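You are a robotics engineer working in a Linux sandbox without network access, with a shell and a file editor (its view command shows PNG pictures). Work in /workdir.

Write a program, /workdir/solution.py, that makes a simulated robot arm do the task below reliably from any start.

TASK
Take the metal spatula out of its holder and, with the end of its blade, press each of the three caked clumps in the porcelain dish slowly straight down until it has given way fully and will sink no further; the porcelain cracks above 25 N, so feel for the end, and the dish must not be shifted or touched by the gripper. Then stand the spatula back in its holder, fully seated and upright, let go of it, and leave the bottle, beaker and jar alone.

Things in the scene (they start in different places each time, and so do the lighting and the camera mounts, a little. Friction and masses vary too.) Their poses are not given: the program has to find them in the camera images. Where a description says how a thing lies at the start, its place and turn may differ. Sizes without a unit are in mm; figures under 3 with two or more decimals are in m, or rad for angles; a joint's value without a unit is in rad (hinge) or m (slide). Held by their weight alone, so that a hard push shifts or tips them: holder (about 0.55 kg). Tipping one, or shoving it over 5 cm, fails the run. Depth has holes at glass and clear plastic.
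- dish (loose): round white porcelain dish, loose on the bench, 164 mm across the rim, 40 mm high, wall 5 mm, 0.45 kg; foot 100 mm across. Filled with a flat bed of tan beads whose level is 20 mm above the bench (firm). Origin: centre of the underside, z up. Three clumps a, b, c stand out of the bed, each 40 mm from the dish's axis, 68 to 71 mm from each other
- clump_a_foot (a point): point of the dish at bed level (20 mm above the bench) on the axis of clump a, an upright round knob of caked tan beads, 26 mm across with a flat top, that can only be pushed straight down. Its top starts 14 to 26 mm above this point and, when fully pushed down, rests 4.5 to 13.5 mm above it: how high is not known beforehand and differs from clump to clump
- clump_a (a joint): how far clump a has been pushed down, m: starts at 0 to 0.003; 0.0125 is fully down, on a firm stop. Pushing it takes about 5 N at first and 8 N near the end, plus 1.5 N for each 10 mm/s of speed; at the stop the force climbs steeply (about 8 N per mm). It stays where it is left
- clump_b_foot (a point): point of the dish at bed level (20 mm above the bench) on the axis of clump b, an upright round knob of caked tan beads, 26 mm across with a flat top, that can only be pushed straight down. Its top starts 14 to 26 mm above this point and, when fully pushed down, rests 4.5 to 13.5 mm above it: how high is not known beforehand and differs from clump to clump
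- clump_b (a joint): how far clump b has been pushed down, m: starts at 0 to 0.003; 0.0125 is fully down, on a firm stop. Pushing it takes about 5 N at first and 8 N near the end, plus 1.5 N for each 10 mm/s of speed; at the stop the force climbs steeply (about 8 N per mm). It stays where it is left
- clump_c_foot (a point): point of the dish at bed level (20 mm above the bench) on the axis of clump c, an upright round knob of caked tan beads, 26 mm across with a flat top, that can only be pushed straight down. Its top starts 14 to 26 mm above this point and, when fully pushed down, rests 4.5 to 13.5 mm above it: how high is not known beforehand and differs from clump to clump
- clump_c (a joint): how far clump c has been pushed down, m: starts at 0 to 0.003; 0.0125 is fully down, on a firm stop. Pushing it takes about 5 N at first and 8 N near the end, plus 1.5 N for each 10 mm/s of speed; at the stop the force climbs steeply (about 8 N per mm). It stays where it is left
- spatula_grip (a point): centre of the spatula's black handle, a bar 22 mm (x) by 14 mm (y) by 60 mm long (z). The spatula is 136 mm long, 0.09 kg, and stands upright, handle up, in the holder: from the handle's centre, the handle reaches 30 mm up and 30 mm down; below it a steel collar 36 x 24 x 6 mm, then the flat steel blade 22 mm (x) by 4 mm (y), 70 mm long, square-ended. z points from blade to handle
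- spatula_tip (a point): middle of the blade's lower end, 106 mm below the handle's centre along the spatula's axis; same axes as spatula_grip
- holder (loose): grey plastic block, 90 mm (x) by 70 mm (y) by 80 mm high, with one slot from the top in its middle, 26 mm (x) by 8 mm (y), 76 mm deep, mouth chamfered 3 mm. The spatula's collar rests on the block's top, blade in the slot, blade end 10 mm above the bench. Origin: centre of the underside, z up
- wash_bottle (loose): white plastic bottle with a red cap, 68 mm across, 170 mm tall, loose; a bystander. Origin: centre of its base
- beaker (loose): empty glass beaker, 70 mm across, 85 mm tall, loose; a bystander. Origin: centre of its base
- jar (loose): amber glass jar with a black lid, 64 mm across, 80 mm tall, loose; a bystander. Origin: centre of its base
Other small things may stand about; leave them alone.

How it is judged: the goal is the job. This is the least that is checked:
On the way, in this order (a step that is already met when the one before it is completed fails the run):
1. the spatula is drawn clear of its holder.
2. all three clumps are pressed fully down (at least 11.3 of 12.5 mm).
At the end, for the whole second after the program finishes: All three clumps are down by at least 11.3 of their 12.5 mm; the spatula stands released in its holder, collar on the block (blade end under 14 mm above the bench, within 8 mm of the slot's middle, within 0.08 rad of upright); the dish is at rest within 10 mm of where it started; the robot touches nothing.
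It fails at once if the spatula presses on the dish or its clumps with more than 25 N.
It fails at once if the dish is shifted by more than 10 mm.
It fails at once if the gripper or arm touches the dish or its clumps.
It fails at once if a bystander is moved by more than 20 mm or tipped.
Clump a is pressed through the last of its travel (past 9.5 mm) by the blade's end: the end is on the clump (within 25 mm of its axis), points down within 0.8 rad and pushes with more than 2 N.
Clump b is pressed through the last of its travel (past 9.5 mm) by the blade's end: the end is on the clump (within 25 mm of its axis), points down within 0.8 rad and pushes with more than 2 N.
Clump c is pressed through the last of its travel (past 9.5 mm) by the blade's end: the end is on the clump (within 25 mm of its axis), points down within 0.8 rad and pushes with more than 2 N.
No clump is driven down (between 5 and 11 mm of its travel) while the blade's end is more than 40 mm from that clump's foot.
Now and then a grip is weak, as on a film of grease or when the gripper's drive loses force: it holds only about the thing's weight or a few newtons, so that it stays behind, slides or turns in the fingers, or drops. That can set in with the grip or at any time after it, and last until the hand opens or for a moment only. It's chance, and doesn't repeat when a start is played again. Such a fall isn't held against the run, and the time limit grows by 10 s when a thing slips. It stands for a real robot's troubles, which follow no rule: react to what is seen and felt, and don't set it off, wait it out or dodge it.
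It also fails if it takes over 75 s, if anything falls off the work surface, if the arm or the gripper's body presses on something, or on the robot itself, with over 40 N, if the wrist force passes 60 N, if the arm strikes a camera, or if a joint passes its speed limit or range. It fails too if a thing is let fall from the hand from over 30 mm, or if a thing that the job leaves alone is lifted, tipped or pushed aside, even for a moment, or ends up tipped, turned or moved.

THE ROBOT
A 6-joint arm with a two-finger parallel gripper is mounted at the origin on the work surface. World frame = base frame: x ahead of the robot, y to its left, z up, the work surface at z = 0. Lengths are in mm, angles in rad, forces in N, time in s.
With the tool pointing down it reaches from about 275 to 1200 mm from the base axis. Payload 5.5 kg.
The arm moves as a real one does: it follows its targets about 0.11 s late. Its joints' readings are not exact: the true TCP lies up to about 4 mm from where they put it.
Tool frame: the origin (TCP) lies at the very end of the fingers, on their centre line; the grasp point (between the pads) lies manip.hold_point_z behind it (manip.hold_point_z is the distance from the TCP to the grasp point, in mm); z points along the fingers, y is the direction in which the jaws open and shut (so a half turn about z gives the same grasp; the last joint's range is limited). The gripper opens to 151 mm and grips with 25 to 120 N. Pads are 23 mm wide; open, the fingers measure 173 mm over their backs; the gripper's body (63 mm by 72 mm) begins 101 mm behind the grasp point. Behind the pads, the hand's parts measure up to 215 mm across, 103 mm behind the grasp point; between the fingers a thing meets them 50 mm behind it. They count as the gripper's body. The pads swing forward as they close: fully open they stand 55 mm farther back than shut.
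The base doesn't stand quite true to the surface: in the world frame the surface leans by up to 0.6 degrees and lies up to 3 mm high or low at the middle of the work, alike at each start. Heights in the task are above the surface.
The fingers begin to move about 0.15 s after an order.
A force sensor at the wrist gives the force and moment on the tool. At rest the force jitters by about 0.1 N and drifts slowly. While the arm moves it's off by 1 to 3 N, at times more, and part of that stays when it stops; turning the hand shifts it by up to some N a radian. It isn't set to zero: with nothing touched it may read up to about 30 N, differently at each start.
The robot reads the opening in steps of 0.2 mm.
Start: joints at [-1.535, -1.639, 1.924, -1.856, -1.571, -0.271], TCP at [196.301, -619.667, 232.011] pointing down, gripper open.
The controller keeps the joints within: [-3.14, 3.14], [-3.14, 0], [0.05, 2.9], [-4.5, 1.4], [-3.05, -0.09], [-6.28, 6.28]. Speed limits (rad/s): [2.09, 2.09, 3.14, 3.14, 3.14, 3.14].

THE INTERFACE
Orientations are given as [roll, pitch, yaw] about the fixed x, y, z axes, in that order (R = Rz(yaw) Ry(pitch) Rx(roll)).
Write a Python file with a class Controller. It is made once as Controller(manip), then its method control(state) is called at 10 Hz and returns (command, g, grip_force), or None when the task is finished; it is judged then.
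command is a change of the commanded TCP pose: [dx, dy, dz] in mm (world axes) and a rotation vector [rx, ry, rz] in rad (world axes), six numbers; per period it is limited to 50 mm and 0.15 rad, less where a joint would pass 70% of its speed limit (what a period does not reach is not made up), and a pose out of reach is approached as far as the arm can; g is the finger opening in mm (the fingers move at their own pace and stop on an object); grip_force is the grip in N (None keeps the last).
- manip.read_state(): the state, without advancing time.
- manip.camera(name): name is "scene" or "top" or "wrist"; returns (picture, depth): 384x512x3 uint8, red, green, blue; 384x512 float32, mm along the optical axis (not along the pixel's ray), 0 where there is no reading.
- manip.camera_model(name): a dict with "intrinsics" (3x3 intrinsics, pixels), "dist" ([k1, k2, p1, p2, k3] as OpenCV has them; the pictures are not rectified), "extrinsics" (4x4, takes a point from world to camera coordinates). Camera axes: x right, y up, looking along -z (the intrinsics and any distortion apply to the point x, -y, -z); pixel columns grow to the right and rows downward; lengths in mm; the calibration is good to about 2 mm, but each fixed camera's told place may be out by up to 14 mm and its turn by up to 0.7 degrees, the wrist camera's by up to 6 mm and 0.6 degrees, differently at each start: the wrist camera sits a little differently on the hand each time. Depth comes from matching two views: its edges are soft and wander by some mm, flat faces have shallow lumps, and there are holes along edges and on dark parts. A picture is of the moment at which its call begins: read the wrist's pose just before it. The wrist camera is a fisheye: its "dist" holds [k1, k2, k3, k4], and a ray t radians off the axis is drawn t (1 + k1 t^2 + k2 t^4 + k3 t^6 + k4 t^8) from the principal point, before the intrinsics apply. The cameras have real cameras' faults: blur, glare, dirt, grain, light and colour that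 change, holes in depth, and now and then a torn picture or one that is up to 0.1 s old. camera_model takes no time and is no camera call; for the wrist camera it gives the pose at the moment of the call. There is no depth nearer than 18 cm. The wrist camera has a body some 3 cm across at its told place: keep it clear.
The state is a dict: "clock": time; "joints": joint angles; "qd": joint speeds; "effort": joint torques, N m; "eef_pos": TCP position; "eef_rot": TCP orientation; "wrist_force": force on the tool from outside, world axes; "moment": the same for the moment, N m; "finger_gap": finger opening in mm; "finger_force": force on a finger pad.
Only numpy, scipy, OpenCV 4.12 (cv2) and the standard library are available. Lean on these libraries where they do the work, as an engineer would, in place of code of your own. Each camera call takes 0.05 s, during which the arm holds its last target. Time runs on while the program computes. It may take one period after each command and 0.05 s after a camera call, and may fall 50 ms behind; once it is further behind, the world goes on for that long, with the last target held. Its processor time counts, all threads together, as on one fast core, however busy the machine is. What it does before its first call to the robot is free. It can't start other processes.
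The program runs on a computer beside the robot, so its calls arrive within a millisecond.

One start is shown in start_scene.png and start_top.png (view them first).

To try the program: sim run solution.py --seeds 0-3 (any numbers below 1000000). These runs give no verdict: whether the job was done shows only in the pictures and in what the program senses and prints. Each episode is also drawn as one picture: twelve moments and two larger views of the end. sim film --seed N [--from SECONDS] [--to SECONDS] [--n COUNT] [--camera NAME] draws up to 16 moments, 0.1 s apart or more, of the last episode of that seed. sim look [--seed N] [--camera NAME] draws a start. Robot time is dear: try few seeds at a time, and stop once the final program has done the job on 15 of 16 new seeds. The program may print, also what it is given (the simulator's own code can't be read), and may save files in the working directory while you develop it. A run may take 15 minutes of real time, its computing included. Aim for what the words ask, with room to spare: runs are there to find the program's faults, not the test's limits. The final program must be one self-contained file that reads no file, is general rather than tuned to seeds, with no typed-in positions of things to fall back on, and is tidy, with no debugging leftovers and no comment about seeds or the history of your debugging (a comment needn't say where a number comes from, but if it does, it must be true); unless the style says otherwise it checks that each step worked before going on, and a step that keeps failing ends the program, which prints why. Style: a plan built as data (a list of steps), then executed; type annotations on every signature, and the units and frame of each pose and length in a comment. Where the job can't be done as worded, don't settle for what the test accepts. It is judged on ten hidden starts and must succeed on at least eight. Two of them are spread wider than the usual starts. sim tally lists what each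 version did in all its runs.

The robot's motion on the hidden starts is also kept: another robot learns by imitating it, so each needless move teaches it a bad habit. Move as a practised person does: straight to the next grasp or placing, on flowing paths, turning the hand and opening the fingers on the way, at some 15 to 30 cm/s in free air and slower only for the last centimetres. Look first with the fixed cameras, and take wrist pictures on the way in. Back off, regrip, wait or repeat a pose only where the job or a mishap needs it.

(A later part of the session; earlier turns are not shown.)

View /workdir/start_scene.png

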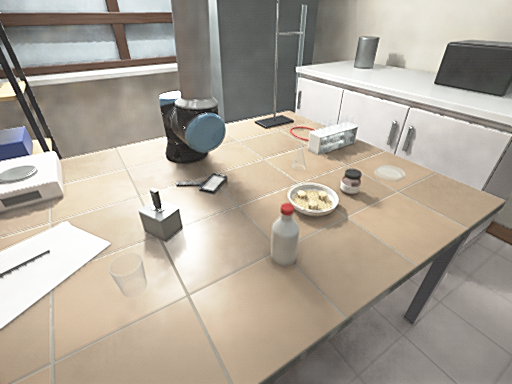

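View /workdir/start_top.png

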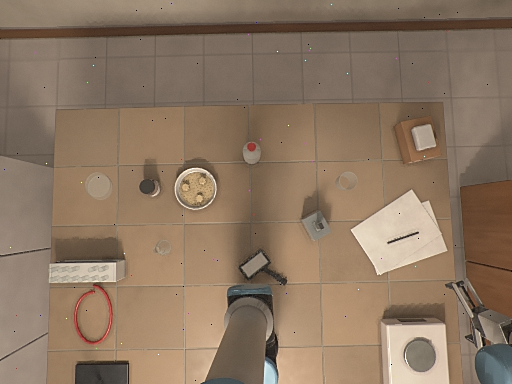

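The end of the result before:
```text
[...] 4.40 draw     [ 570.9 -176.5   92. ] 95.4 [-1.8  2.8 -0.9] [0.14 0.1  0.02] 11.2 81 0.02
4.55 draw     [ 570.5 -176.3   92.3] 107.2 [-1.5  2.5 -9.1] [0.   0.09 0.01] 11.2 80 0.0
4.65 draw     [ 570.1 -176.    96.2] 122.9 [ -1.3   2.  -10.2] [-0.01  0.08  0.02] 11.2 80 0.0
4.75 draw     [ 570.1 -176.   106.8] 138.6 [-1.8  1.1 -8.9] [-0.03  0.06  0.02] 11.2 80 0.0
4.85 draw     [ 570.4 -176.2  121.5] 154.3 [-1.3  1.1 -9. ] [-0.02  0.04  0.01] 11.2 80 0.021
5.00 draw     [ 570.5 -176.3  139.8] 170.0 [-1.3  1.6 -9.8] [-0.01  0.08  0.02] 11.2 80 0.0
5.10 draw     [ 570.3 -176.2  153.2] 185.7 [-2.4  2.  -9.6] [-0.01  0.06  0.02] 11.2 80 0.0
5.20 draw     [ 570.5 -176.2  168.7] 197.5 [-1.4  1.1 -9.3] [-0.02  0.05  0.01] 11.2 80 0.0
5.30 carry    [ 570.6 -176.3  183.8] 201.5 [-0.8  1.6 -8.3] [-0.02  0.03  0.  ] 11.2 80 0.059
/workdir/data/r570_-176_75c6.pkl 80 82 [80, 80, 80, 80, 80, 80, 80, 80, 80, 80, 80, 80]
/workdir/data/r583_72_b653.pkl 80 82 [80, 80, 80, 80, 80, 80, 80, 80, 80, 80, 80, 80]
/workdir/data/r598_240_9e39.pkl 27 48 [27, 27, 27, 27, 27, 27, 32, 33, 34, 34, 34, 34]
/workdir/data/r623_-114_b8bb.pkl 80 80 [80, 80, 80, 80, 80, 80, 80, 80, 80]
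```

```bash
cd /workdir; cat > solution.py <<'E'
"""Draw a spatula from its holder, press three clumps down with it, and stand it back.

Lengths are in mm, angles in rad, forces in N and times in s. The frames are:
  world    the robot's base frame.
  bench    world x and y, with z measured up from the work surface as a camera sees it.
  tool     origin at the TCP, z along the fingers, y along the jaws' travel.
  spatula  origin at the handle's centre, z from blade to handle, x across the blade.
A "pose" is the TCP's [x, y, z, roll, pitch, yaw] in the world frame; roll = pi points it down.
"""
from __future__ import annotations

from collections import Counter, deque
from dataclasses import dataclass
from itertools import product
from typing import Any, Callable, Iterator

import cv2
import numpy as np
from scipy import ndimage, optimize
from scipy.spatial import cKDTree
from scipy.spatial.transform import Rotation

Array = np.ndarray
Command = tuple[Array, float, float]  # pose change (mm, rad, world), opening (mm), grip (N)
Action = Iterator[Command]

# The things, mm. Heights are in the bench frame.
HOLDER_SIZE = np.array([90.0, 70.0, 80.0])  # length, width, height
SEATED_TIP, SEATED_COLLAR, SEATED_TOP = 10.0, 86.0, 146.0  # heights of the seated spatula
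DISH_RADIUS, BED_RADIUS, RIM, BED = 82.0, 63.0, 40.0, 20.0  # two radii, two heights
CLUMP_RING, CLUMP_RADIUS = 40.0, 13.0  # from the dish's axis; from the clump's own
CLUMP_TOPS = (34.0, 46.0)  # range of heights of an unpressed clump
COLLAR_TO_TIP, GRIP_TO_TIP = 76.0, 106.0  # along the spatula
BOX_CENTRES = np.array([[0, 0, 0], [0, 0, -33], [0, 0, -71.0]])  # handle, collar, blade; spatula frame
BOX_HALVES = np.array([[11, 7, 30], [18, 12, 3], [11, 2, 35.0]])  # their half sizes

# The hand, mm, tool frame.
PAD_FRONT = 11.0  # x of the pads' edge that faces the wrist camera
PAD_CENTRE = -18.0  # z about which a held thing turns
WRIST_CENTRE = -400.0  # z of the arm's wrist
# Boxes round the half-open hand, as centre and half size: pads, links, body, camera, wrist.
HAND_CENTRES = np.array([[0, 0, -25], [0, 0, -85], [0, 0, -230], [87, 24, -223], [0, 0, -400.0]])
HAND_HALVES = np.array([[11.5, 30, 25], [22, 62, 42], [48, 48, 115], [28, 28, 28], [70, 70, 70.0]])
OPEN_GAP, LOOSE_GAP, EMPTY_GAP = 36.0, 23.0, 6.0  # openings: round the handle, just free, nothing held
COLLAR_GAP = 3.0  # from the fingertips to the collar in a fresh grip

# Motion.
PERIOD = 0.1  # s
FREE_SPEED, NEAR_SPEED = 280.0, 130.0  # mm/s
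ACCELERATION, TURN_SPEED = 600.0, 0.9  # mm/s^2, rad/s
LOOK_HEIGHT, HOVER_HEIGHT = 230.0, 180.0  # mm, bench frame, of the empty hand's TCP
CARRY_HEIGHT = 115.0  # mm, bench frame, least height of the blade's end between holder and dish
LEAST_REACH = 330.0  # mm, from the base axis to the arm's wrist

# Forces, N.
GRIP_FORCE, FULL_GRIP_FORCE = 80.0, 120.0
TOUCH_FORCE, SEAT_FORCE, BUMP_FORCE = 3.0, 4.5, 10.0
STOP_FORCE, MOST_FORCE = 13.0, 17.0  # a clump's stop, if the force is climbing; in any case

CELL = 4.0  # mm, side of a height map's cell
TRIES = 4  # failures of one step that end the program


class Mishap(Exception):
    """A step did not work."""


class Slipped(Mishap):
    """The grip gave way while the blade was still in or over the slot."""


class Dropped(Mishap):
    """The spatula is no longer in the hand."""


# ---------------------------------------------------------------- geometry

def turned(pose: Array) -> Array:
    """Rotation matrix, tool to world, of a pose."""
    return Rotation.from_euler("xyz", pose[3:]).as_matrix()


def heading(yaw: float) -> Array:
    """Horizontal unit vector (x, y, world) at a yaw."""
    return np.array([np.cos(yaw), np.sin(yaw)])


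def wrapped(angle: float, span: float = 2 * np.pi) -> float:
    """The angle brought within half a span of zero."""
    return (angle + span / 2) % span - span / 2


def near(points: Array, centre: Array, radius: float) -> Array:
    """The points within a horizontal radius (mm) of a centre in the same frame."""
    return points[(points[:, 0] - centre[0]) ** 2 + (points[:, 1] - centre[1]) ** 2 < radius ** 2]


def thinned(points: Array, count: int) -> Array:
    """An even sample of at most count points."""
    return points[::len(points) // count + 1]


def box_distance(points: Array, centres: Array, halves: Array) -> Array:
    """Signed distance (mm) from each point to the nearest of some boxes in the same frame."""
    beyond = np.abs(points[:, None] - centres) - halves
    return (np.linalg.norm(np.maximum(beyond, 0), axis=2) + np.minimum(beyond.max(axis=2), 0)).min(axis=1)


def clump_axes(dish: Array) -> Array:
    """World (x, y) of the three clumps of a dish given as [x, y, bearing of the first clump]."""
    return dish[:2] + CLUMP_RING * heading(dish[2] + np.arange(3) * 2 * np.pi / 3).T


@dataclass
class Hold:
    """How the spatula sits in the hand."""
    tip: Array  # mm, tool frame: middle of the blade's end
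    turn: float = 0.0  # rad, from tool z towards tool x: where the blade points

    def pose(self, tip: Array, yaw: float) -> Array:
        """The pose that holds the spatula upright with the blade's end at tip (mm, world)."""
        pose = np.r_[tip, np.pi, self.turn, yaw]
        pose[:3] -= turned(pose) @ self.tip
        return pose


@dataclass
class Placement:
    """Where the spatula is, in whichever frame it was fitted."""
    centre: Array  # mm, centre of the handle
    axes: Array  # 3x3, the spatula's axes as columns

    def distance(self, points: Array) -> Array:
        """Signed distance (mm) from points in the same frame to the spatula."""
        return box_distance((points - self.centre) @ self.axes, BOX_CENTRES, BOX_HALVES)

    def as_hold(self) -> Hold:
        """The hold of a placement in the tool frame."""
        blade = -self.axes[:, 2]
        return Hold(self.centre + GRIP_TO_TIP * blade, float(np.arctan2(blade[0], blade[2])))


# ---------------------------------------------------------------- perception

class Camera:
    """Turns one camera's depth pictures into points."""

    def __init__(self, manip: Any, name: str) -> None:
        self.manip, self.name = manip, name
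        model = manip.camera_model(name)
        pixels = np.dstack(np.meshgrid(np.arange(512.0), np.arange(384.0))).reshape(-1, 1, 2)
        lens = cv2.fisheye if name == "wrist" else cv2
        flat = lens.undistortPoints(pixels, np.array(model["intrinsics"], float), np.array(model["dist"], float))
        self.rays = np.c_[flat[:, 0] * [1, -1], -np.ones(len(flat))]  # camera frame, per mm of depth

    def shoot(self) -> tuple[Array, Array]:
        """The points seen, and points 100 mm high over large holes, which may be glass (mm, world)."""
        place = np.linalg.inv(self.manip.camera_model(self.name)["extrinsics"])
        depth = self.manip.camera(self.name)[1]
        rays = self.rays @ place[:3, :3].T
        seen = depth.ravel() > 0
        points = rays[seen] * depth.ravel()[seen, None] + place[:3, 3]
        if self.name == "wrist":
            return points, np.empty((0, 3))
        blind = rays[cv2.erode((depth == 0).astype(np.uint8), np.ones((4, 4))).ravel() > 0]
        return points, blind * (100 - place[2, 3]) / blind[:, 2:] + place[:3, 3]


def level(points: Array) -> tuple[Array, Array]:
    """World points taken to the bench frame, and the bench's plane [a, b, c]: z = ax + by + c."""
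    low = thinned(points[np.abs(points[:, 2]) < 45], 4000)
    if len(low) < 200:
        raise Mishap("the bench is not in view")
    design = np.c_[low[:, :2], np.ones(len(low))]
    keep = np.abs(low[:, 2] - np.percentile(low[:, 2], 35)) < 12
    for band in (9, 6, 5, 5):
        plane = np.linalg.lstsq(design[keep], low[keep, 2], rcond=None)[0]
        keep = np.abs(design @ plane - low[:, 2]) < band
    return np.c_[points[:, :2], points[:, 2] - points[:, :2] @ plane[:2] - plane[2]], plane


def height_map(points: Array) -> tuple[Array, Array]:
    """A grid of heights (mm, bench frame), and the world (x, y) of its first cell."""
    corner = points[:, :2].min(axis=0)
    cells = ((points[:, :2] - corner) / CELL).astype(int)
    grid = np.full(cells.max(axis=0) + 1, -np.inf)
    np.maximum.at(grid, tuple(cells.T), points[:, 2])
    nearest = ndimage.distance_transform_edt(np.isinf(grid), return_distances=False, return_indices=True)
    return grid[tuple(nearest)].astype(np.float32), corner + CELL / 2


def spot_holder(grid: Array, origin: Array) -> Array:
    """The holder with its spatula in a height map, as world [x, y, yaw of its length]."""
    least, holder = 50.0, None
    labels, count = ndimage.label(ndimage.binary_opening(grid > 55, iterations=2))
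    for label in range(1, count + 1):
        cells = np.argwhere(labels == label)
        heights = grid[tuple(cells.T)]
        centre, size, degrees = cv2.minAreaRect((origin + cells * CELL).astype(np.float32))
        shape = np.r_[max(size), min(size), np.median(heights)]
        misfit = np.abs(shape - HOLDER_SIZE).sum() + 0.5 * abs(heights.max() - SEATED_TOP)
        if misfit < least:
            yaw = np.radians(degrees + (90 if size[0] < size[1] else 0))
            least, holder = misfit, np.r_[centre, wrapped(yaw, np.pi)]
    if holder is None:
        raise Mishap("no holder with a spatula is in view")
    return holder


def spot_dish(grid: Array, origin: Array, points: Array) -> Array:
    """The dish in a height map and its bench points, as world [x, y, bearing of a clump]."""
    half = 24  # cells
    radius = np.hypot(*np.mgrid[-half:half + 1, -half:half + 1]) * CELL
    mask = (radius < half * CELL).astype(np.float32)
    disc = np.where(radius < DISH_RADIUS - 2, BED + 5, 0).astype(np.float32)
    misfit = cv2.matchTemplate(np.clip(grid, 0, 50), disc, cv2.TM_SQDIFF, mask=mask) / mask.sum()
    if misfit.min() > 14 ** 2:
        raise Mishap("no dish is in view")
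    centre = origin + (np.array(np.unravel_index(misfit.argmin(), misfit.shape)) + half) * CELL
    bed = near(points, centre, CLUMP_RING + CLUMP_RADIUS)
    bearings = np.arctan2(bed[:, 1] - centre[1], bed[:, 0] - centre[0])
    return np.r_[centre, np.angle((bed[:, 2] - bed[:, 2].mean()) @ np.exp(3j * bearings)) / 3]


def fit_dish(points: Array, guess: Array) -> Array:
    """Refine a dish [x, y, bearing] (world) on its clumps, from bench points."""
    bed = near(points, guess, BED_RADIUS - 2)
    bed = thinned(bed[(bed[:, 2] > BED - 8) & (bed[:, 2] < CLUMP_TOPS[1] + 6)], 1000)
    if len(bed) < 300:
        raise Mishap("the dish is hidden")

    def misfit(model: Array) -> Array:
        off_axis = np.linalg.norm(bed[:, None, :2] - clump_axes(model), axis=2)
        heights = BED + (0.5 - 0.5 * np.tanh((off_axis - CLUMP_RADIUS) / 3)) @ model[3:]
        return np.r_[heights - bed[:, 2], 0.5 * (model[:3] - guess) * [1, 1, CLUMP_RING]]

    return optimize.least_squares(misfit, np.r_[guess, 18, 18, 18], loss="soft_l1", f_scale=2,
                                  x_scale=[1, 1, 0.03, 1, 1, 1], max_nfev=12).x[:3]


def fit_holder(points: Array, guess: Array, yaw: float) -> Array:
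    """Refine a holder [x, y, yaw] (world) on the outline of its top, from bench points.

    The fingers may hide the side that lies away from the camera, which is on the hand's +x
    side; yaw is the hand's.
    """
    top = near(points, guess, 90)
    top = top[np.abs(top[:, 2] - HOLDER_SIZE[2]) < 5]
    if len(top) < 300:
        raise Mishap("the holder is hidden")
    top = near(top, np.median(top, axis=0), 72)[:, :2]
    degrees = cv2.minAreaRect(top.astype(np.float32))[2]
    turn = guess[2] + wrapped(np.radians(degrees) - guess[2], np.pi / 2)
    axes = np.array([heading(turn), heading(turn + np.pi / 2)])
    low, high = (top @ axes.T).min(axis=0), (top @ axes.T).max(axis=0)
    missing = HOLDER_SIZE[:2] + 0.5 - (high - low)
    facing = np.round(axes @ heading(yaw))
    if missing.min() < -5 or np.any(missing > 4 + 25 * np.abs(facing)):
        raise Mishap("the holder's outline is unclear")
    return np.r_[((low + high) / 2 - facing * np.where(missing > 2, missing / 2, 0)) @ axes, turn]


def stands_in(points: Array, holder: Array) -> bool:
    """Whether bench points show the handle's top where a seated, upright spatula has it."""
    top = near(points, holder, 30)
    top = top[(top[:, 2] > SEATED_TOP - 12) & (top[:, 2] < SEATED_TOP + 15)]
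    return bool(len(top) > 15 and abs(np.percentile(top[:, 2], 70) - SEATED_TOP) < 5
                and np.linalg.norm(np.median(top[:, :2], axis=0) - holder[:2]) < 12)


def pad_offset(points: Array, gap: float) -> Array | None:
    """How far (mm, tool frame) the wrist camera's tool points put the open pads from their true place."""
    x, y, z = points.T
    pads = points[(np.abs(x) < 25) & (np.abs(np.abs(y) - gap / 2 - 3) < 13) & (np.abs(z + 25) < 11)]
    edge = pads[pads[:, 1] > 0]  # of this pad the camera sees only the edge
    if len(edge) < 20:
        return None
    front = np.median(edge[:, 0])
    face = pads[(pads[:, 1] < 0) & (pads[:, 0] < front - 4)]  # of the other, the gripping face too
    if len(face) < 20:
        return None
    return np.array([front - PAD_FRONT, np.median(face[:, 1]) + gap / 2, 0.0])


def see_hold(points: Array) -> Hold | None:
    """The hold of a spatula gripped from above, from tool points of its collar and blade."""
    ahead = points[(np.abs(points[:, 1]) < 11.5) & (np.abs(points[:, 0]) < 70) & (points[:, 2] > -9)]
    ledge = np.sort(ahead[(np.abs(ahead[:, 1]) > 4) & (ahead[:, 0] > PAD_FRONT + 1.5), 2])
    dense = np.flatnonzero(ledge[15:] - ledge[:-15] < 2)
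    if len(dense) == 0 or ledge[dense[0]] > 62:
        return None
    collar = float(np.median(ledge[np.abs(ledge - ledge[dense[0]] - 1.5) < 3]))  # z of its top face
    blade = ahead[(np.abs(ahead[:, 1]) < 5) & (np.abs(ahead[:, 2] - collar - 42) < 20)]
    if 6 <= len(blade) <= 120:
        x, z = np.median(blade[:, [0, 2]], axis=0)
        turn = np.arctan2(x - BOX_HALVES[2, 0], z - PAD_CENTRE)
    else:
        front = np.percentile(ahead[np.abs(ahead[:, 2] - collar) < 3, 0], 95)
        turn = np.arctan2(front - BOX_HALVES[1, 0], collar - PAD_CENTRE)
        turn = turn if turn < -0.1 else 0.0  # only a turn away from the camera hides the blade
    turn = float(turn) if abs(turn) > 0.04 else 0.0
    length = collar - PAD_CENTRE + COLLAR_TO_TIP + 15 * np.sin(turn)
    return Hold(np.array([length * np.sin(turn), 0, PAD_CENTRE + length * np.cos(turn)]), turn)


def fit_spatula(points: Array, guess: Placement) -> tuple[Placement, float]:
    """Fit the spatula to points in the guess's frame; also gives the mean misfit (mm)."""
    points = thinned(points, 300)

    def moved(change: Array) -> Placement:
        return Placement(guess.centre + change[:3], Rotation.from_rotvec(change[3:] / 60).as_matrix() @ guess.axes)

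    def misfit(change: Array) -> Array:
        return np.r_[moved(change).distance(points), 0.05 * change]

    fitted = moved(optimize.least_squares(misfit, np.zeros(6), loss="soft_l1", max_nfev=25).x)
    return fitted, float(np.minimum(np.abs(fitted.distance(points)), 6).mean())


def spot_spatula(points: Array) -> Placement:
    """The fallen spatula among bench points that nothing else accounts for."""
    if len(points) < 60:
        raise Mishap("the spatula is not in view")
    cells = ((points[:, :2] - points[:, :2].min(axis=0)) / CELL).astype(int)
    grid = np.zeros(cells.max(axis=0) + 1, bool)
    grid[tuple(cells.T)] = True
    labels = ndimage.label(ndimage.binary_dilation(grid, iterations=2))[0][tuple(cells.T)]
    fits = []
    for label in np.argsort(-np.bincount(labels))[:4]:
        blob = points[labels == label]
        if len(blob) < 60:
            break
        middle = blob.mean(axis=0)
        along = np.linalg.svd(blob - middle, full_matrices=False)[2][0]
        if not 55 < np.ptp(blob @ along) < 160:
            continue
        for sign, quarter in product((1, -1), (0, 1)):
            z = sign * along
            x = np.cross(z, [0, 0, 1]) / np.hypot(z[0], z[1])
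            axes = np.c_[x, np.cross(z, x), z] @ Rotation.from_euler("z", quarter * np.pi / 2).as_matrix()
            centre = middle + z * (np.percentile((blob - middle) @ z, 99) - 30) - [0, 0, 5]
            fitted, misfit = fit_spatula(blob, Placement(centre, axes))
            stations = (blob - fitted.centre) @ fitted.axes[:, 2]
            if np.sum(np.abs(stations) < 25) > 40:  # the handle itself is seen
                fits.append((misfit, fitted))
    if not fits or min(misfit for misfit, _ in fits) > 1.5:
        raise Mishap("the spatula is not in view")
    return min(fits, key=lambda fit: fit[0])[1]


def hand_is_clear(pose: Array, obstacles: Array, margin: float) -> bool:
    """Whether a pose is within reach with the hand a margin (mm) off obstacles in the same frame."""
    axes = turned(pose)
    wrist = pose[:3] + WRIST_CENTRE * axes[:, 2]
    if np.hypot(wrist[0], wrist[1]) < LEAST_REACH:
        return False
    return box_distance((obstacles - pose[:3]) @ axes, HAND_CENTRES, HAND_HALVES).min() > margin


# ---------------------------------------------------------------- motion

class Arm:
    """Plays smooth strokes. Strokes that overlap in time add up, which rounds the corners."""

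    def __init__(self, state: dict) -> None:
        self.states = deque([state], maxlen=12)
        self.target = self.pose  # the pose last commanded
        self.queue = np.zeros((0, 6))  # pose changes still to come, one row a period
        self.gap = float(state["finger_gap"])  # mm
        self.grip = GRIP_FORCE

    @property
    def state(self) -> dict:
        return self.states[-1]

    @property
    def pose(self) -> Array:
        roll, pitch, yaw = self.state["eef_rot"]
        return np.r_[self.state["eef_pos"], roll % (2 * np.pi), pitch, yaw]

    @property
    def goal(self) -> Array:
        """The pose at which the queued strokes end."""
        return self.target + self.queue.sum(axis=0)

    @property
    def velocity(self) -> Array:
        """The TCP's velocity over the last period (mm/s, world)."""
        before = self.states[max(len(self.states) - 2, 0)]
        return (self.pose[:3] - before["eef_pos"]) / max(self.state["clock"] - before["clock"], PERIOD)

    @property
    def upward_force(self) -> float:
        return float(self.state["wrist_force"][2])

    def tare(self, periods: int = 8) -> float:
        """The upward force read over the last periods, in which nothing was touched."""
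        return float(np.median([state["wrist_force"][2] for state in list(self.states)[-periods:]]))

    def shift(self, change: Array, speed: float = FREE_SPEED) -> None:
        """Start a stroke that changes the goal pose, at up to speed (mm/s)."""
        length = max(np.linalg.norm(change[:3]), np.linalg.norm(change[3:]) * speed / TURN_SPEED, 1e-6)
        speed = min(speed, np.sqrt(length * ACCELERATION))
        cruise = max(int(np.ceil(length / speed / PERIOD)), 2)
        ramp = max(int(np.ceil(speed / ACCELERATION / PERIOD)), 2)
        shares = np.convolve(np.ones(cruise), np.hanning(ramp + 2)[1:-1])
        self.queue = np.pad(self.queue, ((0, max(0, len(shares) - len(self.queue))), (0, 0)))
        self.queue[:len(shares)] += np.outer(shares / shares.sum(), change)

    def go(self, pose: Array, speed: float = FREE_SPEED) -> None:
        """Start a stroke to a pose."""
        self.shift(pose - self.goal, speed)

    def go_across(self, pose: Array, speed: float = FREE_SPEED) -> None:
        """Start a stroke to a pose, but for its height."""
        self.shift((pose - self.goal) * [1, 1, 0, 1, 1, 1], speed)

    def go_height(self, z: float, speed: float = FREE_SPEED) -> None:
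        """Start a vertical stroke to a TCP height (mm, world)."""
        self.shift(np.r_[0, 0, z - self.goal[2], 0, 0, 0], speed)

    def go_forward(self, distance: float, speed: float = FREE_SPEED) -> None:
        """Start a stroke along tool z (mm)."""
        self.shift(np.r_[distance * turned(self.goal)[:, 2], 0, 0, 0], speed)

    def brake(self) -> None:
        """Give up the queued strokes and slow to a stop."""
        self.queue = self.queue[:1] * np.array([[0.6], [0.25]]) if len(self.queue) else self.queue

    def recoil(self) -> None:
        """Give up the queued strokes and take the target back to just above where the arm is."""
        self.queue = np.r_[0, 0, self.pose[2] + 1 - self.target[2], 0, 0, 0][None]

    def tick(self, sink: float = 0.0) -> Command:
        """The next period's command, with a further downward speed (mm/s)."""
        before = self.target
        self.target = before + self.queue[:1].sum(axis=0) - np.r_[0, 0, sink * PERIOD, 0, 0, 0]
        self.queue = self.queue[1:]
        turn = Rotation.from_matrix(turned(self.target) @ turned(before).T).as_rotvec()
        return np.r_[self.target[:3] - before[:3], turn], self.gap, self.grip

    def run(self, periods: int, tare: float | None = None) -> Action:
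        """Play some periods; given a tare, back off from anything met on the way down."""
        for _ in range(periods):
            if tare is not None and self.upward_force - tare > BUMP_FORCE:
                self.recoil()
                yield self.tick()
                raise Mishap("met something on the way down")
            yield self.tick()

    def follow(self, leave: int = 0, tare: float | None = None) -> Action:
        """Play the queued strokes but for their last periods."""
        yield from self.run(len(self.queue) - leave, tare)

    def settle(self) -> Action:
        """Come to rest, and take up whatever the joints' speed limits cut from the commands."""
        yield from self.run(len(self.queue) + 3)
        error = self.target - self.pose
        error[5] = wrapped(error[5])
        if np.linalg.norm(error[:3]) > 2 or np.linalg.norm(error[3:]) > 0.01:
            self.target = self.target - error
            self.shift(error, NEAR_SPEED)
            yield from self.run(len(self.queue) + 3)


# ---------------------------------------------------------------- the job

@dataclass
class Step:
    name: str
    action: Callable[..., Action]
    args: tuple = ()


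@dataclass
class View:
    """One wrist picture."""
    bench: Array  # mm, bench frame: points round the place looked at
    tool: Array  # mm, tool frame: points round the fingers
    floor: float  # mm, world: z of the bench at the place looked at


class Controller:
    def __init__(self, manip: Any) -> None:
        self.manip = manip
        self.top, self.wrist = Camera(manip, "top"), Camera(manip, "wrist")
        self.arm = Arm(manip.read_state())
        self.pad_offsets: list[Array] = []  # mm, tool frame: measures of the wrist camera's error
        self.scene = np.empty((0, 3))  # mm, bench frame: whatever stands about besides dish and holder
        self.holder = np.zeros(3)  # world [x, y, yaw]
        self.dish = np.zeros(3)  # world [x, y, bearing of the first clump]
        self.holder_floor = self.dish_floor = 0.0  # mm, world: z of the bench under each
        self.aligned = False  # whether the top camera's error has been taken out
        self.tops = np.full(3, CLUMP_TOPS[1])  # mm, bench frame: heights of the clumps
        self.touches = np.full(3, -np.inf)  # mm, bench frame: where each clump was first felt
        self.unpressed: list[int] = []
        self.hold: Hold | None = None
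        self.weak = False  # whether the present grip has shown itself weak
        self.yaw = 0.0  # rad, world: the hand's yaw that lines the blade up with the slot
        self.fallen: Placement | None = None  # bench frame, and tool frame once picked up
        self.fallen_floor = 0.0  # mm, world: z of the bench under it
        self.failures: Counter[str] = Counter()
        self.plan = [Step("survey the bench", self.survey)]
        self.script = self.execute()

    def control(self, state: dict) -> Command | None:
        self.arm.states.append(state)
        return next(self.script, None)

    # ---- plans

    def job(self) -> list[Step]:
        """What is left to do with the spatula standing in its holder."""
        if not self.unpressed:
            return []
        return [Step("reach for the spatula", self.reach), Step("grip the handle", self.grip),
                Step("draw the spatula", self.draw), Step("carry it to the dish", self.carry),
                *(Step(f"press clump {clump + 1}", self.press, (clump,)) for clump in self.unpressed),
                Step("carry it back", self.carry_back), Step("seat it", self.seat),
                Step("let go", self.let_go), Step("check the spatula", self.check)]

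    def rescue(self) -> list[Step]:
        """What brings a fallen spatula back into its holder."""
        return [Step("pick the spatula up", self.pick_up), Step("turn it upright", self.turn_upright),
                Step("seat it", self.seat), Step("let go", self.let_go), Step("check the spatula", self.check)]

    def remedy(self, step: Step, mishap: Mishap) -> list[Step]:
        """The plan after a step has failed."""
        if isinstance(mishap, Dropped):
            return [Step("look for the spatula", self.search, (self.arm.pose[:2],))]
        if isinstance(mishap, Slipped):
            return [Step("seat it", self.seat), Step("grip afresh", self.regrip, (OPEN_GAP,)), step, *self.plan]
        if step.action == self.grip:
            return self.job()
        if step.action == self.seat:
            return [Step("line up with the slot", self.line_up), step, *self.plan]
        return [step, *self.plan]

    def execute(self) -> Action:
        while self.plan:
            self.step = self.plan.pop(0)
            try:
                for command in self.step.action(*self.step.args):
                    yield command
                    self.feel_grip()
            except Mishap as mishap:
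                self.failures[self.step.name] += 1
                print(f"{self.arm.state['clock']:.1f} s, {self.step.name}: {mishap}")
                self.arm.brake()
                if self.failures[self.step.name] >= TRIES:
                    print(f"Stopped: '{self.step.name}' failed {TRIES} times.")
                    yield from self.arm.settle()
                    return
                self.plan = self.remedy(self.step, mishap)
        print("Done: the three clumps are down and the spatula stands in its holder.")

    # ---- sensing

    def feel_grip(self) -> None:
        """Notice a spatula that has gone, and squeeze harder on one that is held weakly."""
        if self.hold is None:
            return
        if self.arm.state["finger_gap"] < EMPTY_GAP:
            self.hold = None
            raise Dropped("the spatula left the fingers")
        if self.arm.state["finger_force"] < 0.7 * GRIP_FORCE:
            self.weak, self.arm.grip = True, FULL_GRIP_FORCE

    def look(self, place: Array, floor: float | None = None, radius: float = 200.0) -> View:
        """Take a wrist picture of the bench round a place (world x, y).

        A picture may be old. In a descent the bench then seems to lie below its known z, floor,
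        which tells by how much to take the hand's motion back.
        """
        state = self.manip.read_state()
        points = self.wrist.shoot()[0]
        pose = np.r_[state["eef_pos"], state["eef_rot"]]
        axes = turned(pose)
        tool = (near(points, pose, 130) - pose[:3]) @ axes
        if self.hold is None and abs(state["finger_gap"] - OPEN_GAP) < 1 and pose[2] > HOVER_HEIGHT - 10:
            offset = pad_offset(tool, state["finger_gap"])
            self.pad_offsets += [] if offset is None else [offset]
        offset = np.median(self.pad_offsets, axis=0) if self.pad_offsets else np.zeros(3)
        bench, plane = level(near(points, place, radius) - axes @ offset)
        seen = float(plane @ np.r_[place[:2], 1])
        velocity = self.arm.velocity
        if floor is not None and velocity[2] < -30:
            lag = velocity * np.clip((seen - floor) / velocity[2], 0, PERIOD)
            bench[:, :2] -= lag[:2]
            seen -= lag[2]
        return View(bench, tool - offset, seen)

    def see_holder(self, view: View) -> bool:
        """Refine the holder's place; tells whether the view allowed it."""
        try:
            holder = fit_holder(view.bench, self.holder, self.arm.pose[5])
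        except Mishap:
            return False
        if not self.aligned:
            self.dish[:2] += holder[:2] - self.holder[:2]
            self.scene[:, :2] += holder[:2] - self.holder[:2]
        self.holder, self.holder_floor = holder, view.floor
        return True

    def see_dish(self, view: View) -> None:
        """Refine the places and heights of the clumps, as far as the view shows them."""
        self.dish_floor = view.floor
        try:
            dish = fit_dish(view.bench, self.dish)
        except Mishap:
            return
        if np.linalg.norm(dish[:2] - self.dish[:2]) > 16:
            return
        self.dish = dish
        for clump in self.unpressed:
            heights = near(view.bench, clump_axes(dish)[clump], 7)[:, 2]
            heights = heights[heights < CLUMP_TOPS[1] + 6]
            if len(heights) > 10:
                self.tops[clump] = np.clip(np.median(heights), *CLUMP_TOPS)

    def see_slip(self, view: View) -> float:
        """Update the hold; gives how far (mm) the spatula has slid out of the fingers."""
        hold = see_hold(view.tool)
        if hold is None:
            return 0.0
        slid, self.hold = float(hold.tip[2] - self.hold.tip[2]), hold
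        return slid

    def tip_height(self, floor: float) -> float:
        """Height (mm) of the blade's end above a bench at world z = floor."""
        pose = self.arm.pose
        return float(pose[2] + turned(pose)[2] @ self.hold.tip - floor)

    def slack(self) -> float:
        """How far (mm) the spatula could slide into the hand before its collar meets the fingers."""
        return float(np.linalg.norm(self.hold.tip) - COLLAR_TO_TIP + 5)

    def over_clump(self, clump: int, height: float) -> Array:
        """The pose with the blade's end on a clump's axis at a height (mm, bench frame)."""
        return self.hold.pose(np.r_[clump_axes(self.dish)[clump], self.dish_floor + height], self.yaw)

    def over_slot(self, height: float) -> Array:
        """The pose with the blade's end on the slot's axis at a height (mm, bench frame)."""
        return self.hold.pose(np.r_[self.holder[:2], self.holder_floor + height], self.yaw)

    def over_holder(self, height: float) -> Array:
        """The pose, in line with the standing handle, with the TCP at a height (mm, bench frame)."""
        return np.r_[self.holder[:2], self.holder_floor + height, np.pi, 0, self.holder[2]]

    def carry_height(self, place: Array) -> float:
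        """A safe height (mm, bench frame) for the blade's end between the holder and a place (world x, y)."""
        path = np.linspace(self.holder[:2], place[:2], 20)
        beside = self.scene[cKDTree(path).query(self.scene[:, :2])[0] < 40]
        return float(np.max(beside[:, 2] + 20, initial=CARRY_HEIGHT))

    def relief(self, xy: Array, margin: float) -> Array:
        """Heights (mm, bench frame) of dish and holder, widened by a margin (mm), at world (x, y)."""
        radius = np.linalg.norm(xy - self.dish[:2], axis=1)
        heights = np.interp(radius + margin, [BED_RADIUS, DISH_RADIUS - 6], [BED, RIM])
        heights[radius > DISH_RADIUS + margin] = 0
        for axis, top in zip(clump_axes(self.dish), self.tops):
            heights[np.linalg.norm(xy - axis, axis=1) < CLUMP_RADIUS + margin] = top
        across = (xy - self.holder[:2]) @ heading(self.holder[2] + np.array([0, np.pi / 2]))
        heights[np.all(np.abs(across) < HOLDER_SIZE[:2] / 2 + margin, axis=1)] = HOLDER_SIZE[2]
        return heights

    # ---- steps of the job

    def survey(self) -> Action:
        """Find holder, dish and obstacles with the top camera, and lay out the job."""
        points, glass = self.top.shoot()
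        x, y, z = points.T
        points = level(points[(np.hypot(x, y) > 280) & (x > 150) & (x < 1000) & (np.abs(y) < 650) & (z > -60)])[0]
        grid, origin = height_map(points)
        self.holder = spot_holder(grid, origin)
        self.dish = fit_dish(points, spot_dish(grid, origin, points))
        others = np.r_[points[(points[:, 2] > 25) & (points[:, 2] < 200)], glass]
        self.scene = others[self.relief(others[:, :2], 10) == 0]
        # The clump at the back of the hand comes first, so that the camera has all three before it.
        axes = clump_axes(self.dish)
        first = int(np.argmin(axes @ heading(self.holder[2])))
        rest = sorted({0, 1, 2} - {first}, key=lambda clump: -np.linalg.norm(axes[clump] - self.holder[:2]))
        self.unpressed = [first, *rest]
        self.plan = self.job()
        yield from ()

    def reach(self) -> Action:
        """Bring the open fingers down round the handle, correcting by the wrist camera on the way."""
        arm = self.arm
        arm.gap, arm.grip = OPEN_GAP, GRIP_FORCE
        if arm.goal[2] < self.holder_floor + HOVER_HEIGHT:
            yield from arm.run(3)
            arm.go_height(self.holder_floor + LOOK_HEIGHT - 15)
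            yield from arm.follow(2)
        if self.aligned:
            arm.go_across(self.over_holder(0))
            yield from arm.settle()
        else:
            arm.go(self.over_holder(LOOK_HEIGHT))
            yield from arm.follow(4)
            self.holder_floor = self.look(self.holder).floor
            yield from arm.run(1)
            arm.go_height(self.holder_floor + HOVER_HEIGHT, 100)
            yield from arm.run(3)
        tare = arm.tare(5)
        for _ in range(6):
            if self.see_holder(self.look(self.holder, self.holder_floor)):
                correction = np.linalg.norm(self.holder[:2] - arm.goal[:2])
                arm.go_across(self.over_holder(0))
                if correction < 4:
                    break
            yield from arm.run(3)
        else:
            raise Mishap("the wrist camera does not make out the holder")
        self.aligned = True
        arm.go_height(self.holder_floor + SEATED_COLLAR + COLLAR_GAP, NEAR_SPEED)
        yield from arm.follow(tare=tare)

    def grip(self) -> Action:
        """Close on the standing handle."""
        yield from self.close(2 * BOX_HALVES[0, 1])
        self.yaw = self.holder[2]
        self.hold = Hold(np.array([0, 0, COLLAR_GAP + COLLAR_TO_TIP]))

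    def close(self, width: float) -> Action:
        """Close the fingers on something of a width (mm)."""
        arm = self.arm
        arm.gap, arm.grip, self.weak = 0.0, GRIP_FORCE, False
        yield from arm.run(3)
        for _ in range(8):
            yield arm.tick()
            if abs(arm.state["finger_gap"] - arm.states[-2]["finger_gap"]) < 1.5:
                break
        if arm.state["finger_gap"] < EMPTY_GAP:
            raise Dropped("the fingers closed on nothing")
        if abs(arm.state["finger_gap"] - width + 1.5) > 4:
            raise Dropped(f"the fingers closed to {arm.state['finger_gap']:.0f} mm, not on the handle")

    def regrip(self, gap: float) -> Action:
        """With the spatula standing on something, open to a gap (mm) and take the handle again."""
        arm = self.arm
        self.see_slip(self.look(arm.pose))
        hold, self.hold, arm.gap = self.hold, None, gap
        yield from arm.run(3)
        slid = np.linalg.norm(hold.tip) - COLLAR_TO_TIP - COLLAR_GAP - 2
        arm.go_forward(slid, 60)
        yield from arm.follow()
        yield from self.close(2 * BOX_HALVES[0, 1])
        self.hold = Hold(hold.tip - [0, 0, slid], hold.turn)

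    def draw(self) -> Action:
        """Lift the spatula straight out of the slot, and see that it has come along."""
        arm = self.arm
        if self.weak:
            yield from self.regrip(OPEN_GAP)
        arm.go_height(self.over_slot(self.carry_height(self.dish))[2], 180)
        while len(arm.queue) > 1:
            yield arm.tick()
            if self.weak:
                raise Slipped("the grip is weak")
        if self.see_slip(self.look(self.holder)) > 8:
            raise Slipped("the spatula slid in the fingers")

    def carry(self) -> Action:
        """Carry the spatula over the first clump, looking at the dish on the way in."""
        arm, clump = self.arm, self.unpressed[0]
        arm.go_across(self.over_clump(clump, 0))
        yield from arm.follow(4)
        view = self.look(self.dish)
        self.dish_floor = view.floor
        self.weak |= self.see_slip(view) > 3
        yield from arm.run(1)
        arm.go_height(self.over_clump(clump, CLUMP_TOPS[1] + 20)[2], 110)
        yield from arm.run(3)
        view = self.look(self.dish, self.dish_floor)
        self.weak |= self.see_slip(view) > 3
        self.see_dish(view)

    def press(self, clump: int) -> Action:
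        """Push a clump down until its stop is felt, and lift off it."""
        arm = self.arm
        start = self.over_clump(clump, self.tops[clump] + 3)
        if np.linalg.norm(start[:2] - arm.goal[:2]) > 20:
            arm.go_height(self.over_clump(clump, self.tops[clump] + 9)[2], NEAR_SPEED)
            arm.go_across(start, 160)
            yield from arm.follow(2)
        arm.go(start, 100)
        yield from arm.follow(1, arm.tare())
        yield arm.tick(10)
        tare, push, touch = arm.tare(), 0.0, None
        while True:
            before, push = push, arm.upward_force - tare
            height = self.tip_height(self.dish_floor)
            if touch is None and push > TOUCH_FORCE:
                touch = height
            if push > MOST_FORCE or push > max(STOP_FORCE, before + 0.7) or height < BED - self.slack():
                break
            yield arm.tick(10 if touch is None else 8 if touch - height < 6 else 5)
        self.touches[clump] = max(self.touches[clump], height if touch is None else touch)
        pressed = push > STOP_FORCE and self.touches[clump] - height > 7.5
        if pressed:
            self.unpressed.remove(clump)
            self.tops[clump] = max(height, BED + 4.5)
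        yield arm.tick(-8)
        yield from self.lift_off(clump if not pressed else self.unpressed[0] if self.unpressed else None)
        if not pressed:
            arm.go_height(self.over_clump(clump, CARRY_HEIGHT)[2])
            yield from arm.settle()
            self.see_dish(self.look(self.dish))
            raise Mishap("the clump was not felt to give way down to its stop")

    def lift_off(self, towards: int | None) -> Action:
        """Rise from a clump, for the next one or for the holder, with a sound grip."""
        arm = self.arm
        low = arm.goal[2] + 1.5  # mm, world: TCP height at which the blade rests on the clump
        for _ in range(TRIES):
            if self.weak:
                arm.go_height(low, 40)
                yield from arm.run(len(arm.queue) + 1)
                yield from self.regrip(LOOSE_GAP)
                low = arm.goal[2]
            if towards is None:
                arm.go_height(self.over_slot(self.carry_height(self.dish))[2], 200)
            else:
                arm.go_height(self.over_clump(towards, self.tops[towards] + 9)[2], 100)
            yield from arm.run(3)
            slid = self.see_slip(self.look(self.dish))
            self.weak |= abs(slid) > 3
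            if slid < 3:
                return
            arm.brake()
            low += slid
        raise Mishap("the spatula keeps sliding in the fingers")

    def carry_back(self) -> Action:
        """Carry the spatula over its slot."""
        arm = self.arm
        arm.go_height(self.over_slot(self.carry_height(self.dish))[2])
        while len(arm.queue) > 2:
            yield arm.tick()
        arm.go_across(self.over_slot(0))
        yield from arm.follow(2)
        self.see_slip(self.look(self.holder))

    def seat(self) -> Action:
        """Lower the blade into the slot until the collar is felt on the block."""
        arm = self.arm
        mouth = HOLDER_SIZE[2]
        if self.tip_height(self.holder_floor) > mouth + 5:
            arm.go(self.over_slot(mouth + 5), 100)
        yield from arm.follow(1)
        yield arm.tick(20)
        tare, speed = arm.tare(), 20.0
        while arm.upward_force - tare < SEAT_FORCE:
            height = self.tip_height(self.holder_floor)
            if height < SEATED_TIP - self.slack() - 3:
                break
            to_go = height - SEATED_TIP - (arm.pose[2] - arm.target[2])
            speed = 20.0 if height > mouth - 4 else min(speed + 40, float(np.clip(4 * to_go, 8, 110)))
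            yield arm.tick(speed)
        height = self.tip_height(self.holder_floor)
        arm.recoil()
        if height > SEATED_TIP + 5:
            yield arm.tick()
            raise Mishap(f"the blade stopped {height - SEATED_TIP:.0f} mm short")
        arm.queue[0, 2] -= 0.7

    def line_up(self) -> Action:
        """Lift clear of the slot and measure holder and hold again, aiming a little aside if that failed."""
        arm = self.arm
        arm.go_height(self.over_slot(CARRY_HEIGHT + 10)[2], NEAR_SPEED)
        yield from arm.settle()
        view = self.look(self.holder)
        self.see_holder(view)
        if self.fallen is None:
            self.see_slip(view)
        else:
            held = view.tool[self.fallen.distance(view.tool) < 9]
            held = held[box_distance(held, HAND_CENTRES[:2], HAND_HALVES[:2]) > 3]
            if len(held) > 80:
                fitted, misfit = fit_spatula(held, self.fallen)
                if misfit < 1.5:
                    self.fallen, self.hold = fitted, fitted.as_hold()
        aside = (0, 0, 3.5, -3.5)[self.failures["seat it"]]  # mm, across the slot
        self.holder[:2] += aside * heading(self.holder[2] + np.pi / 2)
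        self.yaw += wrapped(self.holder[2] - self.yaw, np.pi / 2)
        arm.go_across(self.over_slot(0))
        yield from arm.follow(1)

    def let_go(self) -> Action:
        """Open the fingers and draw them off the handle."""
        arm = self.arm
        self.hold, self.fallen, arm.gap = None, None, OPEN_GAP
        yield from arm.run(3)
        arm.go_forward(-85, 180)
        yield from arm.run(len(arm.queue) + 2)

    def check(self) -> Action:
        """See that the spatula stands in its holder, and go on with what is left."""
        for _ in range(2):
            view = self.look(self.holder)
            self.see_holder(view)
            if stands_in(view.bench, self.holder):
                self.plan = self.job()
                return
            yield self.arm.tick()
        raise Dropped("the spatula does not stand in its holder")

    # ---- steps after a fall

    def search(self, place: Array) -> Action:
        """Look for the spatula round the place (world x, y) where it was lost."""
        arm = self.arm
        self.fallen, arm.gap, arm.grip = None, OPEN_GAP, GRIP_FORCE
        yield from arm.run(2)
        arm.go_height(self.holder_floor + LOOK_HEIGHT)
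        yield from arm.follow(2)
        at_holder = np.linalg.norm(place - self.holder[:2]) < 15
        for back, yaw in ((0 if at_holder else 110, 0), (110, 1.5), (110, -1.5)):  # mm, rad
            yaw += self.holder[2]
            stand = place - back * heading(yaw)
            stand *= max(1.0, (LEAST_REACH + 20) / np.linalg.norm(stand))
            arm.go_across(np.r_[stand, 0, np.pi, 0, yaw])
            yield from arm.settle()
            view = self.look(place, radius=330)
            self.see_holder(view)
            if stands_in(view.bench, self.holder):
                self.plan = self.job()
                return
            try:
                self.fallen = spot_spatula(self.strays(view.bench))
            except Mishap:
                continue
            self.fallen_floor = view.floor
            self.plan = self.rescue()
            return
        raise Mishap("the spatula is not in view")

    def strays(self, points: Array) -> Array:
        """The bench points that belong to none of the things that stood there at the start."""
        points = points[(points[:, 2] > self.relief(points[:, :2], 4) + 3.5) & (points[:, 2] < SEATED_TOP + 25)]
        return points[cKDTree(self.scene[:, :2]).query(points[:, :2], distance_upper_bound=12)[0] > 12]

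    def choose_grasp(self) -> tuple[Array, float]:
        """A pose (bench frame) and jaw width (mm) in which the fallen spatula can be taken and stood up.

        The hand leans along the handle, so that it need not lie flat to hold the spatula upright.
        Sets the hand's yaw at the holder.
        """
        centre, axes = self.fallen.centre, self.fallen.axes
        xy = centre[:2] + np.mgrid[-75:76:3, -75:76:3].reshape(2, -1).T
        ground = np.c_[xy, self.relief(xy, 0)]
        bare = ground[:, 2] == 0
        ground[bare, 2] -= 3  # the fingers may come nearer to the bench than to the dish
        far = np.r_[np.mgrid[-84:85:8, -84:85:8].reshape(2, -1).T + self.dish[:2],
                    np.mgrid[-56:57:8, -56:57:8].reshape(2, -1).T + self.holder[:2]]
        around = np.r_[np.c_[far, self.relief(far, 0) - 3], thinned(self.scene, 1500)]
        side = int(np.argmin(np.abs(axes[2, :2])))  # the spatula's axis that the jaws close along
        blade = -axes[:, 2]
        jaws = axes[:, side] * np.sign(np.cross(axes[:, side], blade)[2])
        under = np.cross(blade, jaws)
        for degrees in (45, 55, 35, 65, 25, 75, 10):
            turn = np.radians(degrees)
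            fingers = np.cos(turn) * blade + np.sin(turn) * under
            if fingers[2] > -0.6:
                continue
            hand = np.c_[np.cross(jaws, fingers), jaws, fingers]
            angles = Rotation.from_matrix(hand).as_euler("xyz") % [2 * np.pi, 4 * np.pi, 4 * np.pi]
            angles[1:] = wrapped(angles[1:])
            for depth, along in product((8, 4, 1, -1, -3, -5), (0, -10, 8, -18)):  # mm past the axis; towards the blade
                pose = np.r_[centre + along * blade + depth * fingers, angles]
                if not (hand_is_clear(pose, ground, 5) and hand_is_clear(pose, around, 5)):
                    continue
                hold = Placement((centre - pose[:3]) @ hand, hand.T @ axes).as_hold()
                yaws = wrapped(self.holder[2] + np.array([0, np.pi]) + (1 - side) * np.pi / 2)
                for yaw in sorted(yaws, key=lambda yaw: abs(yaw - angles[2])):
                    if hand_is_clear(hold.pose(np.r_[self.holder[:2], SEATED_TIP], yaw), around, 3):
                        self.yaw = yaw
                        return pose, 2 * BOX_HALVES[0, side]
                break
        raise Dropped("the spatula lies where the fingers cannot take it without touching something")

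    def pick_up(self) -> Action:
        """Take the fallen spatula by its handle."""
        arm = self.arm
        for distance in (130, 60):  # mm short of the grasp
            pose, width = self.choose_grasp()
            pose[2] += self.fallen_floor
            pose[:3] -= distance * turned(pose)[:, 2]
            if distance > 100:
                arm.go_across(pose)
                yield from arm.follow(3)
            arm.go(pose, 200)
            yield from arm.settle()
            if distance > 100:
                view = self.look(self.fallen.centre)
                strays = self.strays(view.bench)
                strays = strays[self.fallen.distance(strays) < 12]
                if len(strays) < 60:
                    raise Dropped("the spatula is not where it was seen")
                self.fallen, self.fallen_floor = fit_spatula(strays, self.fallen)[0], view.floor
        tare = arm.tare(2)
        arm.go_forward(50, 100)
        yield from arm.follow(1)
        arm.go_forward(10, 15)
        for _ in range(len(arm.queue) + 1):
            yield arm.tick()
            if arm.upward_force - tare > SEAT_FORCE:
                arm.recoil()
                arm.queue[0, 2] += 1.5
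                break
        yield from self.close(width)
        hand = turned(arm.pose)
        centre = (self.fallen.centre + [0, 0, self.fallen_floor] - arm.pose[:3]) @ hand
        self.fallen = Placement(centre * [1, 0, 1], hand.T @ self.fallen.axes)
        self.hold = self.fallen.as_hold()

    def turn_upright(self) -> Action:
        """Lift the spatula that was picked up and bring it upright over the slot."""
        arm = self.arm
        height = self.carry_height(arm.pose) + 10
        arm.go_height(max(self.over_slot(height)[2], self.holder_floor + LOOK_HEIGHT))
        yield from arm.follow(3)
        arm.go_across(self.over_slot(height))
        yield from arm.follow(2)
        yield from self.line_up()
E
cat > tail.py <<'E'

import pickle as _pk, time as _t, os as _os
np.set_printoptions(precision=2,suppress=True,linewidth=200)
class _M:
    def __init__(s,m): s.m=m;s.pics=[];s.hold_point_z=m.hold_point_z;s.c=None
    def read_state(s): return s.m.read_state()
    def camera_model(s,n): return s.m.camera_model(n)
    def camera(s,n):
        st=s.m.read_state();mo=s.m.camera_model(n);r=s.m.camera(n);s.pics.append((n+':'+s.c.step.name,st,mo)+tuple(r));return r
_C=Controller
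class Controller(_C):
    def __init__(s,m):
        s._m=_M(m);s._log=[];super().__init__(s._m);s._m.c=s;s._n=0;s._inj=0;s._last=None
    def see_holder(s,v):
        r=super().see_holder(v);print('  holder',r,s.holder,round(v.floor,1),s.arm.pose[:3],s.pad_offsets[-1:]);return r
    def see_dish(s,v):
        a=s.dish.copy();super().see_dish(v);print('  dish',a,s.dish,s.tops,round(v.floor,1))
    def see_slip(s,v):
        r=super().see_slip(v)
        if abs(r)>1 or r==0 or s.hold.turn:print('  slip',s.step.name,round(r,1),s.hold)
        return r
    def choose_grasp(s):
        print('  fallen',s.fallen.centre,s.fallen.axes[:,2],s.fallen.axes[2]);r=super().choose_grasp();print('  grasp',r,s.yaw);return r
    def line_up(s):
        print('  pre',s.hold);yield from super().line_up();print('  post',s.hold)
    def control(s,st):
        t=_t.process_time()
        try: r=super().control(st)
        except Exception:
            import traceback;print(traceback.format_exc());r=None
        s._n=s._n+1 if s.step.name==s._last else 0;s._last=s.step.name
        if r is not None: r=inject(s,r)
        s._log.append(dict(st,now=s.step.name,target=s.arm.target.copy(),cpu=_t.process_time()-t,g=s.arm.gap,weak=s.weak))
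        if r is None or st['clock']>73 and not hasattr(s,'_sv'):
            s._sv=1
            f=f'/workdir/data/r{_os.urandom(2).hex()}.pkl';print(f,'maxcpu',round(max(l['cpu'] for l in s._log),3),'touch',s.touches,'end',s.tops,'weak',[(round(b['clock'],1),round(b['finger_force'])) for a,b in zip(s._log,s._log[1:]) if b['weak'] and not a['weak']])
            _pk.dump(dict(log=s._log,pics=s._m.pics,mem={k:getattr(s,k) for k in('scene','holder','dish','tops','pad_offsets')}),open(f,'wb'))
        return r
def inject(s,r): return r
E
mkdir -p old; mv data/r* old/; cat solution.py tail.py > dev.py; sim run dev.py --seeds 0-5
```

```text
seed 0: ran (24.77 s, 0.07 s of it while the program computed)
  peaks (forces smoothed over 0.04 s; joint_speed as a share of its limit): {'wrist_N': 15.64, 'joint_speed': 0.24}
  printed:
      holder True [ 569.98 -175.53    0.28] 1.5 [ 578.24 -175.7   216.24] [array([-0.65,  0.74,  0.  ])]
      holder True [ 569.34 -175.72    0.28] 1.5 [ 573.46 -174.43  187.87] [array([-0.51,  0.65,  0.  ])]
      slip draw the spatula 1.5 Hold(tip=array([ 0.  ,  0.  , 80.45]), turn=0.0)
      dish [561.21 103.56  -0.11] [561.02 101.82  -0.12] [46.   43.19 46.  ] 0.3
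      holder True [ 570.37 -175.17    0.29] 1.3 [ 569.51 -175.86  176.42] [array([-0.92,  0.54,  0.  ])]
    Done: the three clumps are down and the spatula stands in its holder.
    /workdir/data/rfdd8.pkl maxcpu 0.089 touch [42.19 41.43 36.24] end [30.07 29.6  24.5 ] weak []
seed 1: ran (26.15 s, 0.05 s of it while the program computed)
  peaks (forces smoothed over 0.04 s; joint_speed as a share of its limit): {'wrist_N': 15.69, 'joint_speed': 0.32}
  printed:
      holder True [596.56 239.88  -0.1 ] -1.4 [590.36 259.85 217.84] [array([ 0.29, -4.74,  0.  ])]
      holder True [597.24 239.57  -0.16] -1.4 [593.59 255.97 192.09] [array([ 0.25, -5.11,  0.  ])]
      slip draw the spatula 1.7 Hold(tip=array([ 0.  ,  0.  , 80.69]), turn=0.0)
      dish [ 525.55 -238.16    1.  ] [ 525.21 -236.43    0.98] [38.44 36.14 41.  ] 1.4
      holder True [596.62 239.84  -0.1 ] -1.4 [597.4  239.61 173.41] [array([ 0.13, -4.91,  0.  ])]
    Done: the three clumps are down and the spatula stands in its holder.
    /workdir/data/r0cd5.pkl maxcpu 0.096 touch [36.66 34.45 40.27] end [25.88 24.5  27.97] weak []
seed 2: ran (24.55 s, 0.05 s of it while the program computed)
  peaks (forces smoothed over 0.04 s; joint_speed as a share of its limit): {'wrist_N': 15.28, 'joint_speed': 0.24}
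  printed:
      holder True [ 623.51 -114.85   -0.57] -2.1 [ 635.77 -114.56  217.65] [array([-2.24,  0.53,  0.  ])]
      holder True [ 623.18 -115.17   -0.54] -2.1 [ 628.38 -113.68  191.16] [array([-2.  ,  0.63,  0.  ])]
      slip draw the spatula 1.2 Hold(tip=array([ 0.  ,  0.  , 80.22]), turn=0.0)
      dish [501.25 170.06   0.04] [504.44 169.41   0.05] [42.6  38.84 41.79] -3.8
      holder True [ 623.69 -115.07   -0.52] -2.1 [ 623.3  -115.26  172.64] [array([-1.96,  0.47,  0.  ])]
    Done: the three clumps are down and the spatula stands in its holder.
    /workdir/data/r83ef.pkl maxcpu 0.106 touch [40.87 37.01 41.05] end [29.62 25.36 28.19] weak []
seed 3: ran (23.85 s, 0.05 s of it while the program computed)
  peaks (forces smoothed over 0.04 s; joint_speed as a share of its limit): {'wrist_N': 14.73, 'joint_speed': 0.28}
  printed:
      holder True [582.12  69.92  -0.39] 1.3 [583.95  62.   216.15] [array([ 2.64, -0.43,  0.  ])]
      holder True [583.03  71.81  -0.41] 1.3 [583.32  68.67 187.65] [array([ 2.93, -0.98,  0.  ])]
      slip draw the spatula 2.1 Hold(tip=array([ 0.  ,  0.  , 81.09]), turn=0.0)
      dish [ 525.2  -103.86    0.54] [ 521.89 -100.74    0.53] [40.53 39.1  40.85] 1.7
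      holder True [582.06  72.    -0.41] 0.8 [583.17  71.79 176.05] [array([ 2.35, -0.86,  0.  ])]
    Done: the three clumps are down and the spatula stands in its holder.
    /workdir/data/rfd82.pkl maxcpu 0.105 touch [39.65 38.42 40.1 ] end [26.46 25.97 29.2 ] weak []
seed 4: ran (24.9 s)
  peaks (forces smoothed over 0.04 s; joint_speed as a share of its limit): {'wrist_N': 22.83, 'joint_speed': 0.24}
  printed:
      holder True [ 558.84 -239.25   -0.39] -5.4 [ 550.63 -242.2   216.92] [array([ 3.16, -1.09,  0.  ])]
      holder True [ 559.47 -239.26   -0.38] -5.4 [ 555.42 -239.    189.16] [array([ 2.99, -1.02,  0.  ])]
      slip draw the spatula 2.4 Hold(tip=array([ 0.  ,  0.  , 81.43]), turn=0.0)
      dish [580.14 215.1   -0.32] [579.49 208.99  -0.31] [40.3  43.48 38.86] -8.2
      holder True [ 560.12 -239.55   -0.38] -5.5 [ 559.59 -239.37  170.58] [array([ 2.89, -1.06,  0.  ])]
    Done: the three clumps are down and the spatula stands in its holder.
    /workdir/data/r2589.pkl maxcpu 0.082 touch [39.6  41.89 38.06] end [26.36 29.96 26.26] weak []
seed 5: stopped at 12.63 s: the force at the wrist passed 60 N (12.63 s)
  peaks (forces smoothed over 0.04 s; joint_speed as a share of its limit): {'wrist_N': 60.95, 'joint_speed': 0.35}
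  printed:
      holder True [495.61 155.68  -0.56] -8.0 [493.32 159.77 216.13] [array([5.69, 0.52, 0.  ])]
      holder True [495.41 156.09  -0.55] -7.9 [495.38 158.45 186.92] [array([5.97, 0.65, 0.  ])]
      slip draw the spatula 1.6 Hold(tip=array([ 0. ,  0. , 80.6]), turn=0.0)
      slip carry it to the dish 4.4 Hold(tip=array([ 0.  ,  0.  , 84.49]), turn=0.0)
      dish [ 430.32 -272.38    0.06] [ 429.16 -267.53    0.01] [41.32 38.78 42.24] -4.9
      slip press clump 2 -7.8 Hold(tip=array([56.46,  0.  , 76.64]), turn=0.5378589516270845)
seed 0 drawn, picture: /workdir/pics/film_23_0.png
seed 1 drawn, picture: /workdir/pics/film_23_1.png
seed 2 drawn, picture: /workdir/pics/film_23_2.png
seed 3 drawn, picture: /workdir/pics/film_23_3.png
seed 4 drawn, picture: /workdir/pics/film_23_4.png
seed 5 drawn, picture: /workdir/pics/film_23_5.png
6 run
```

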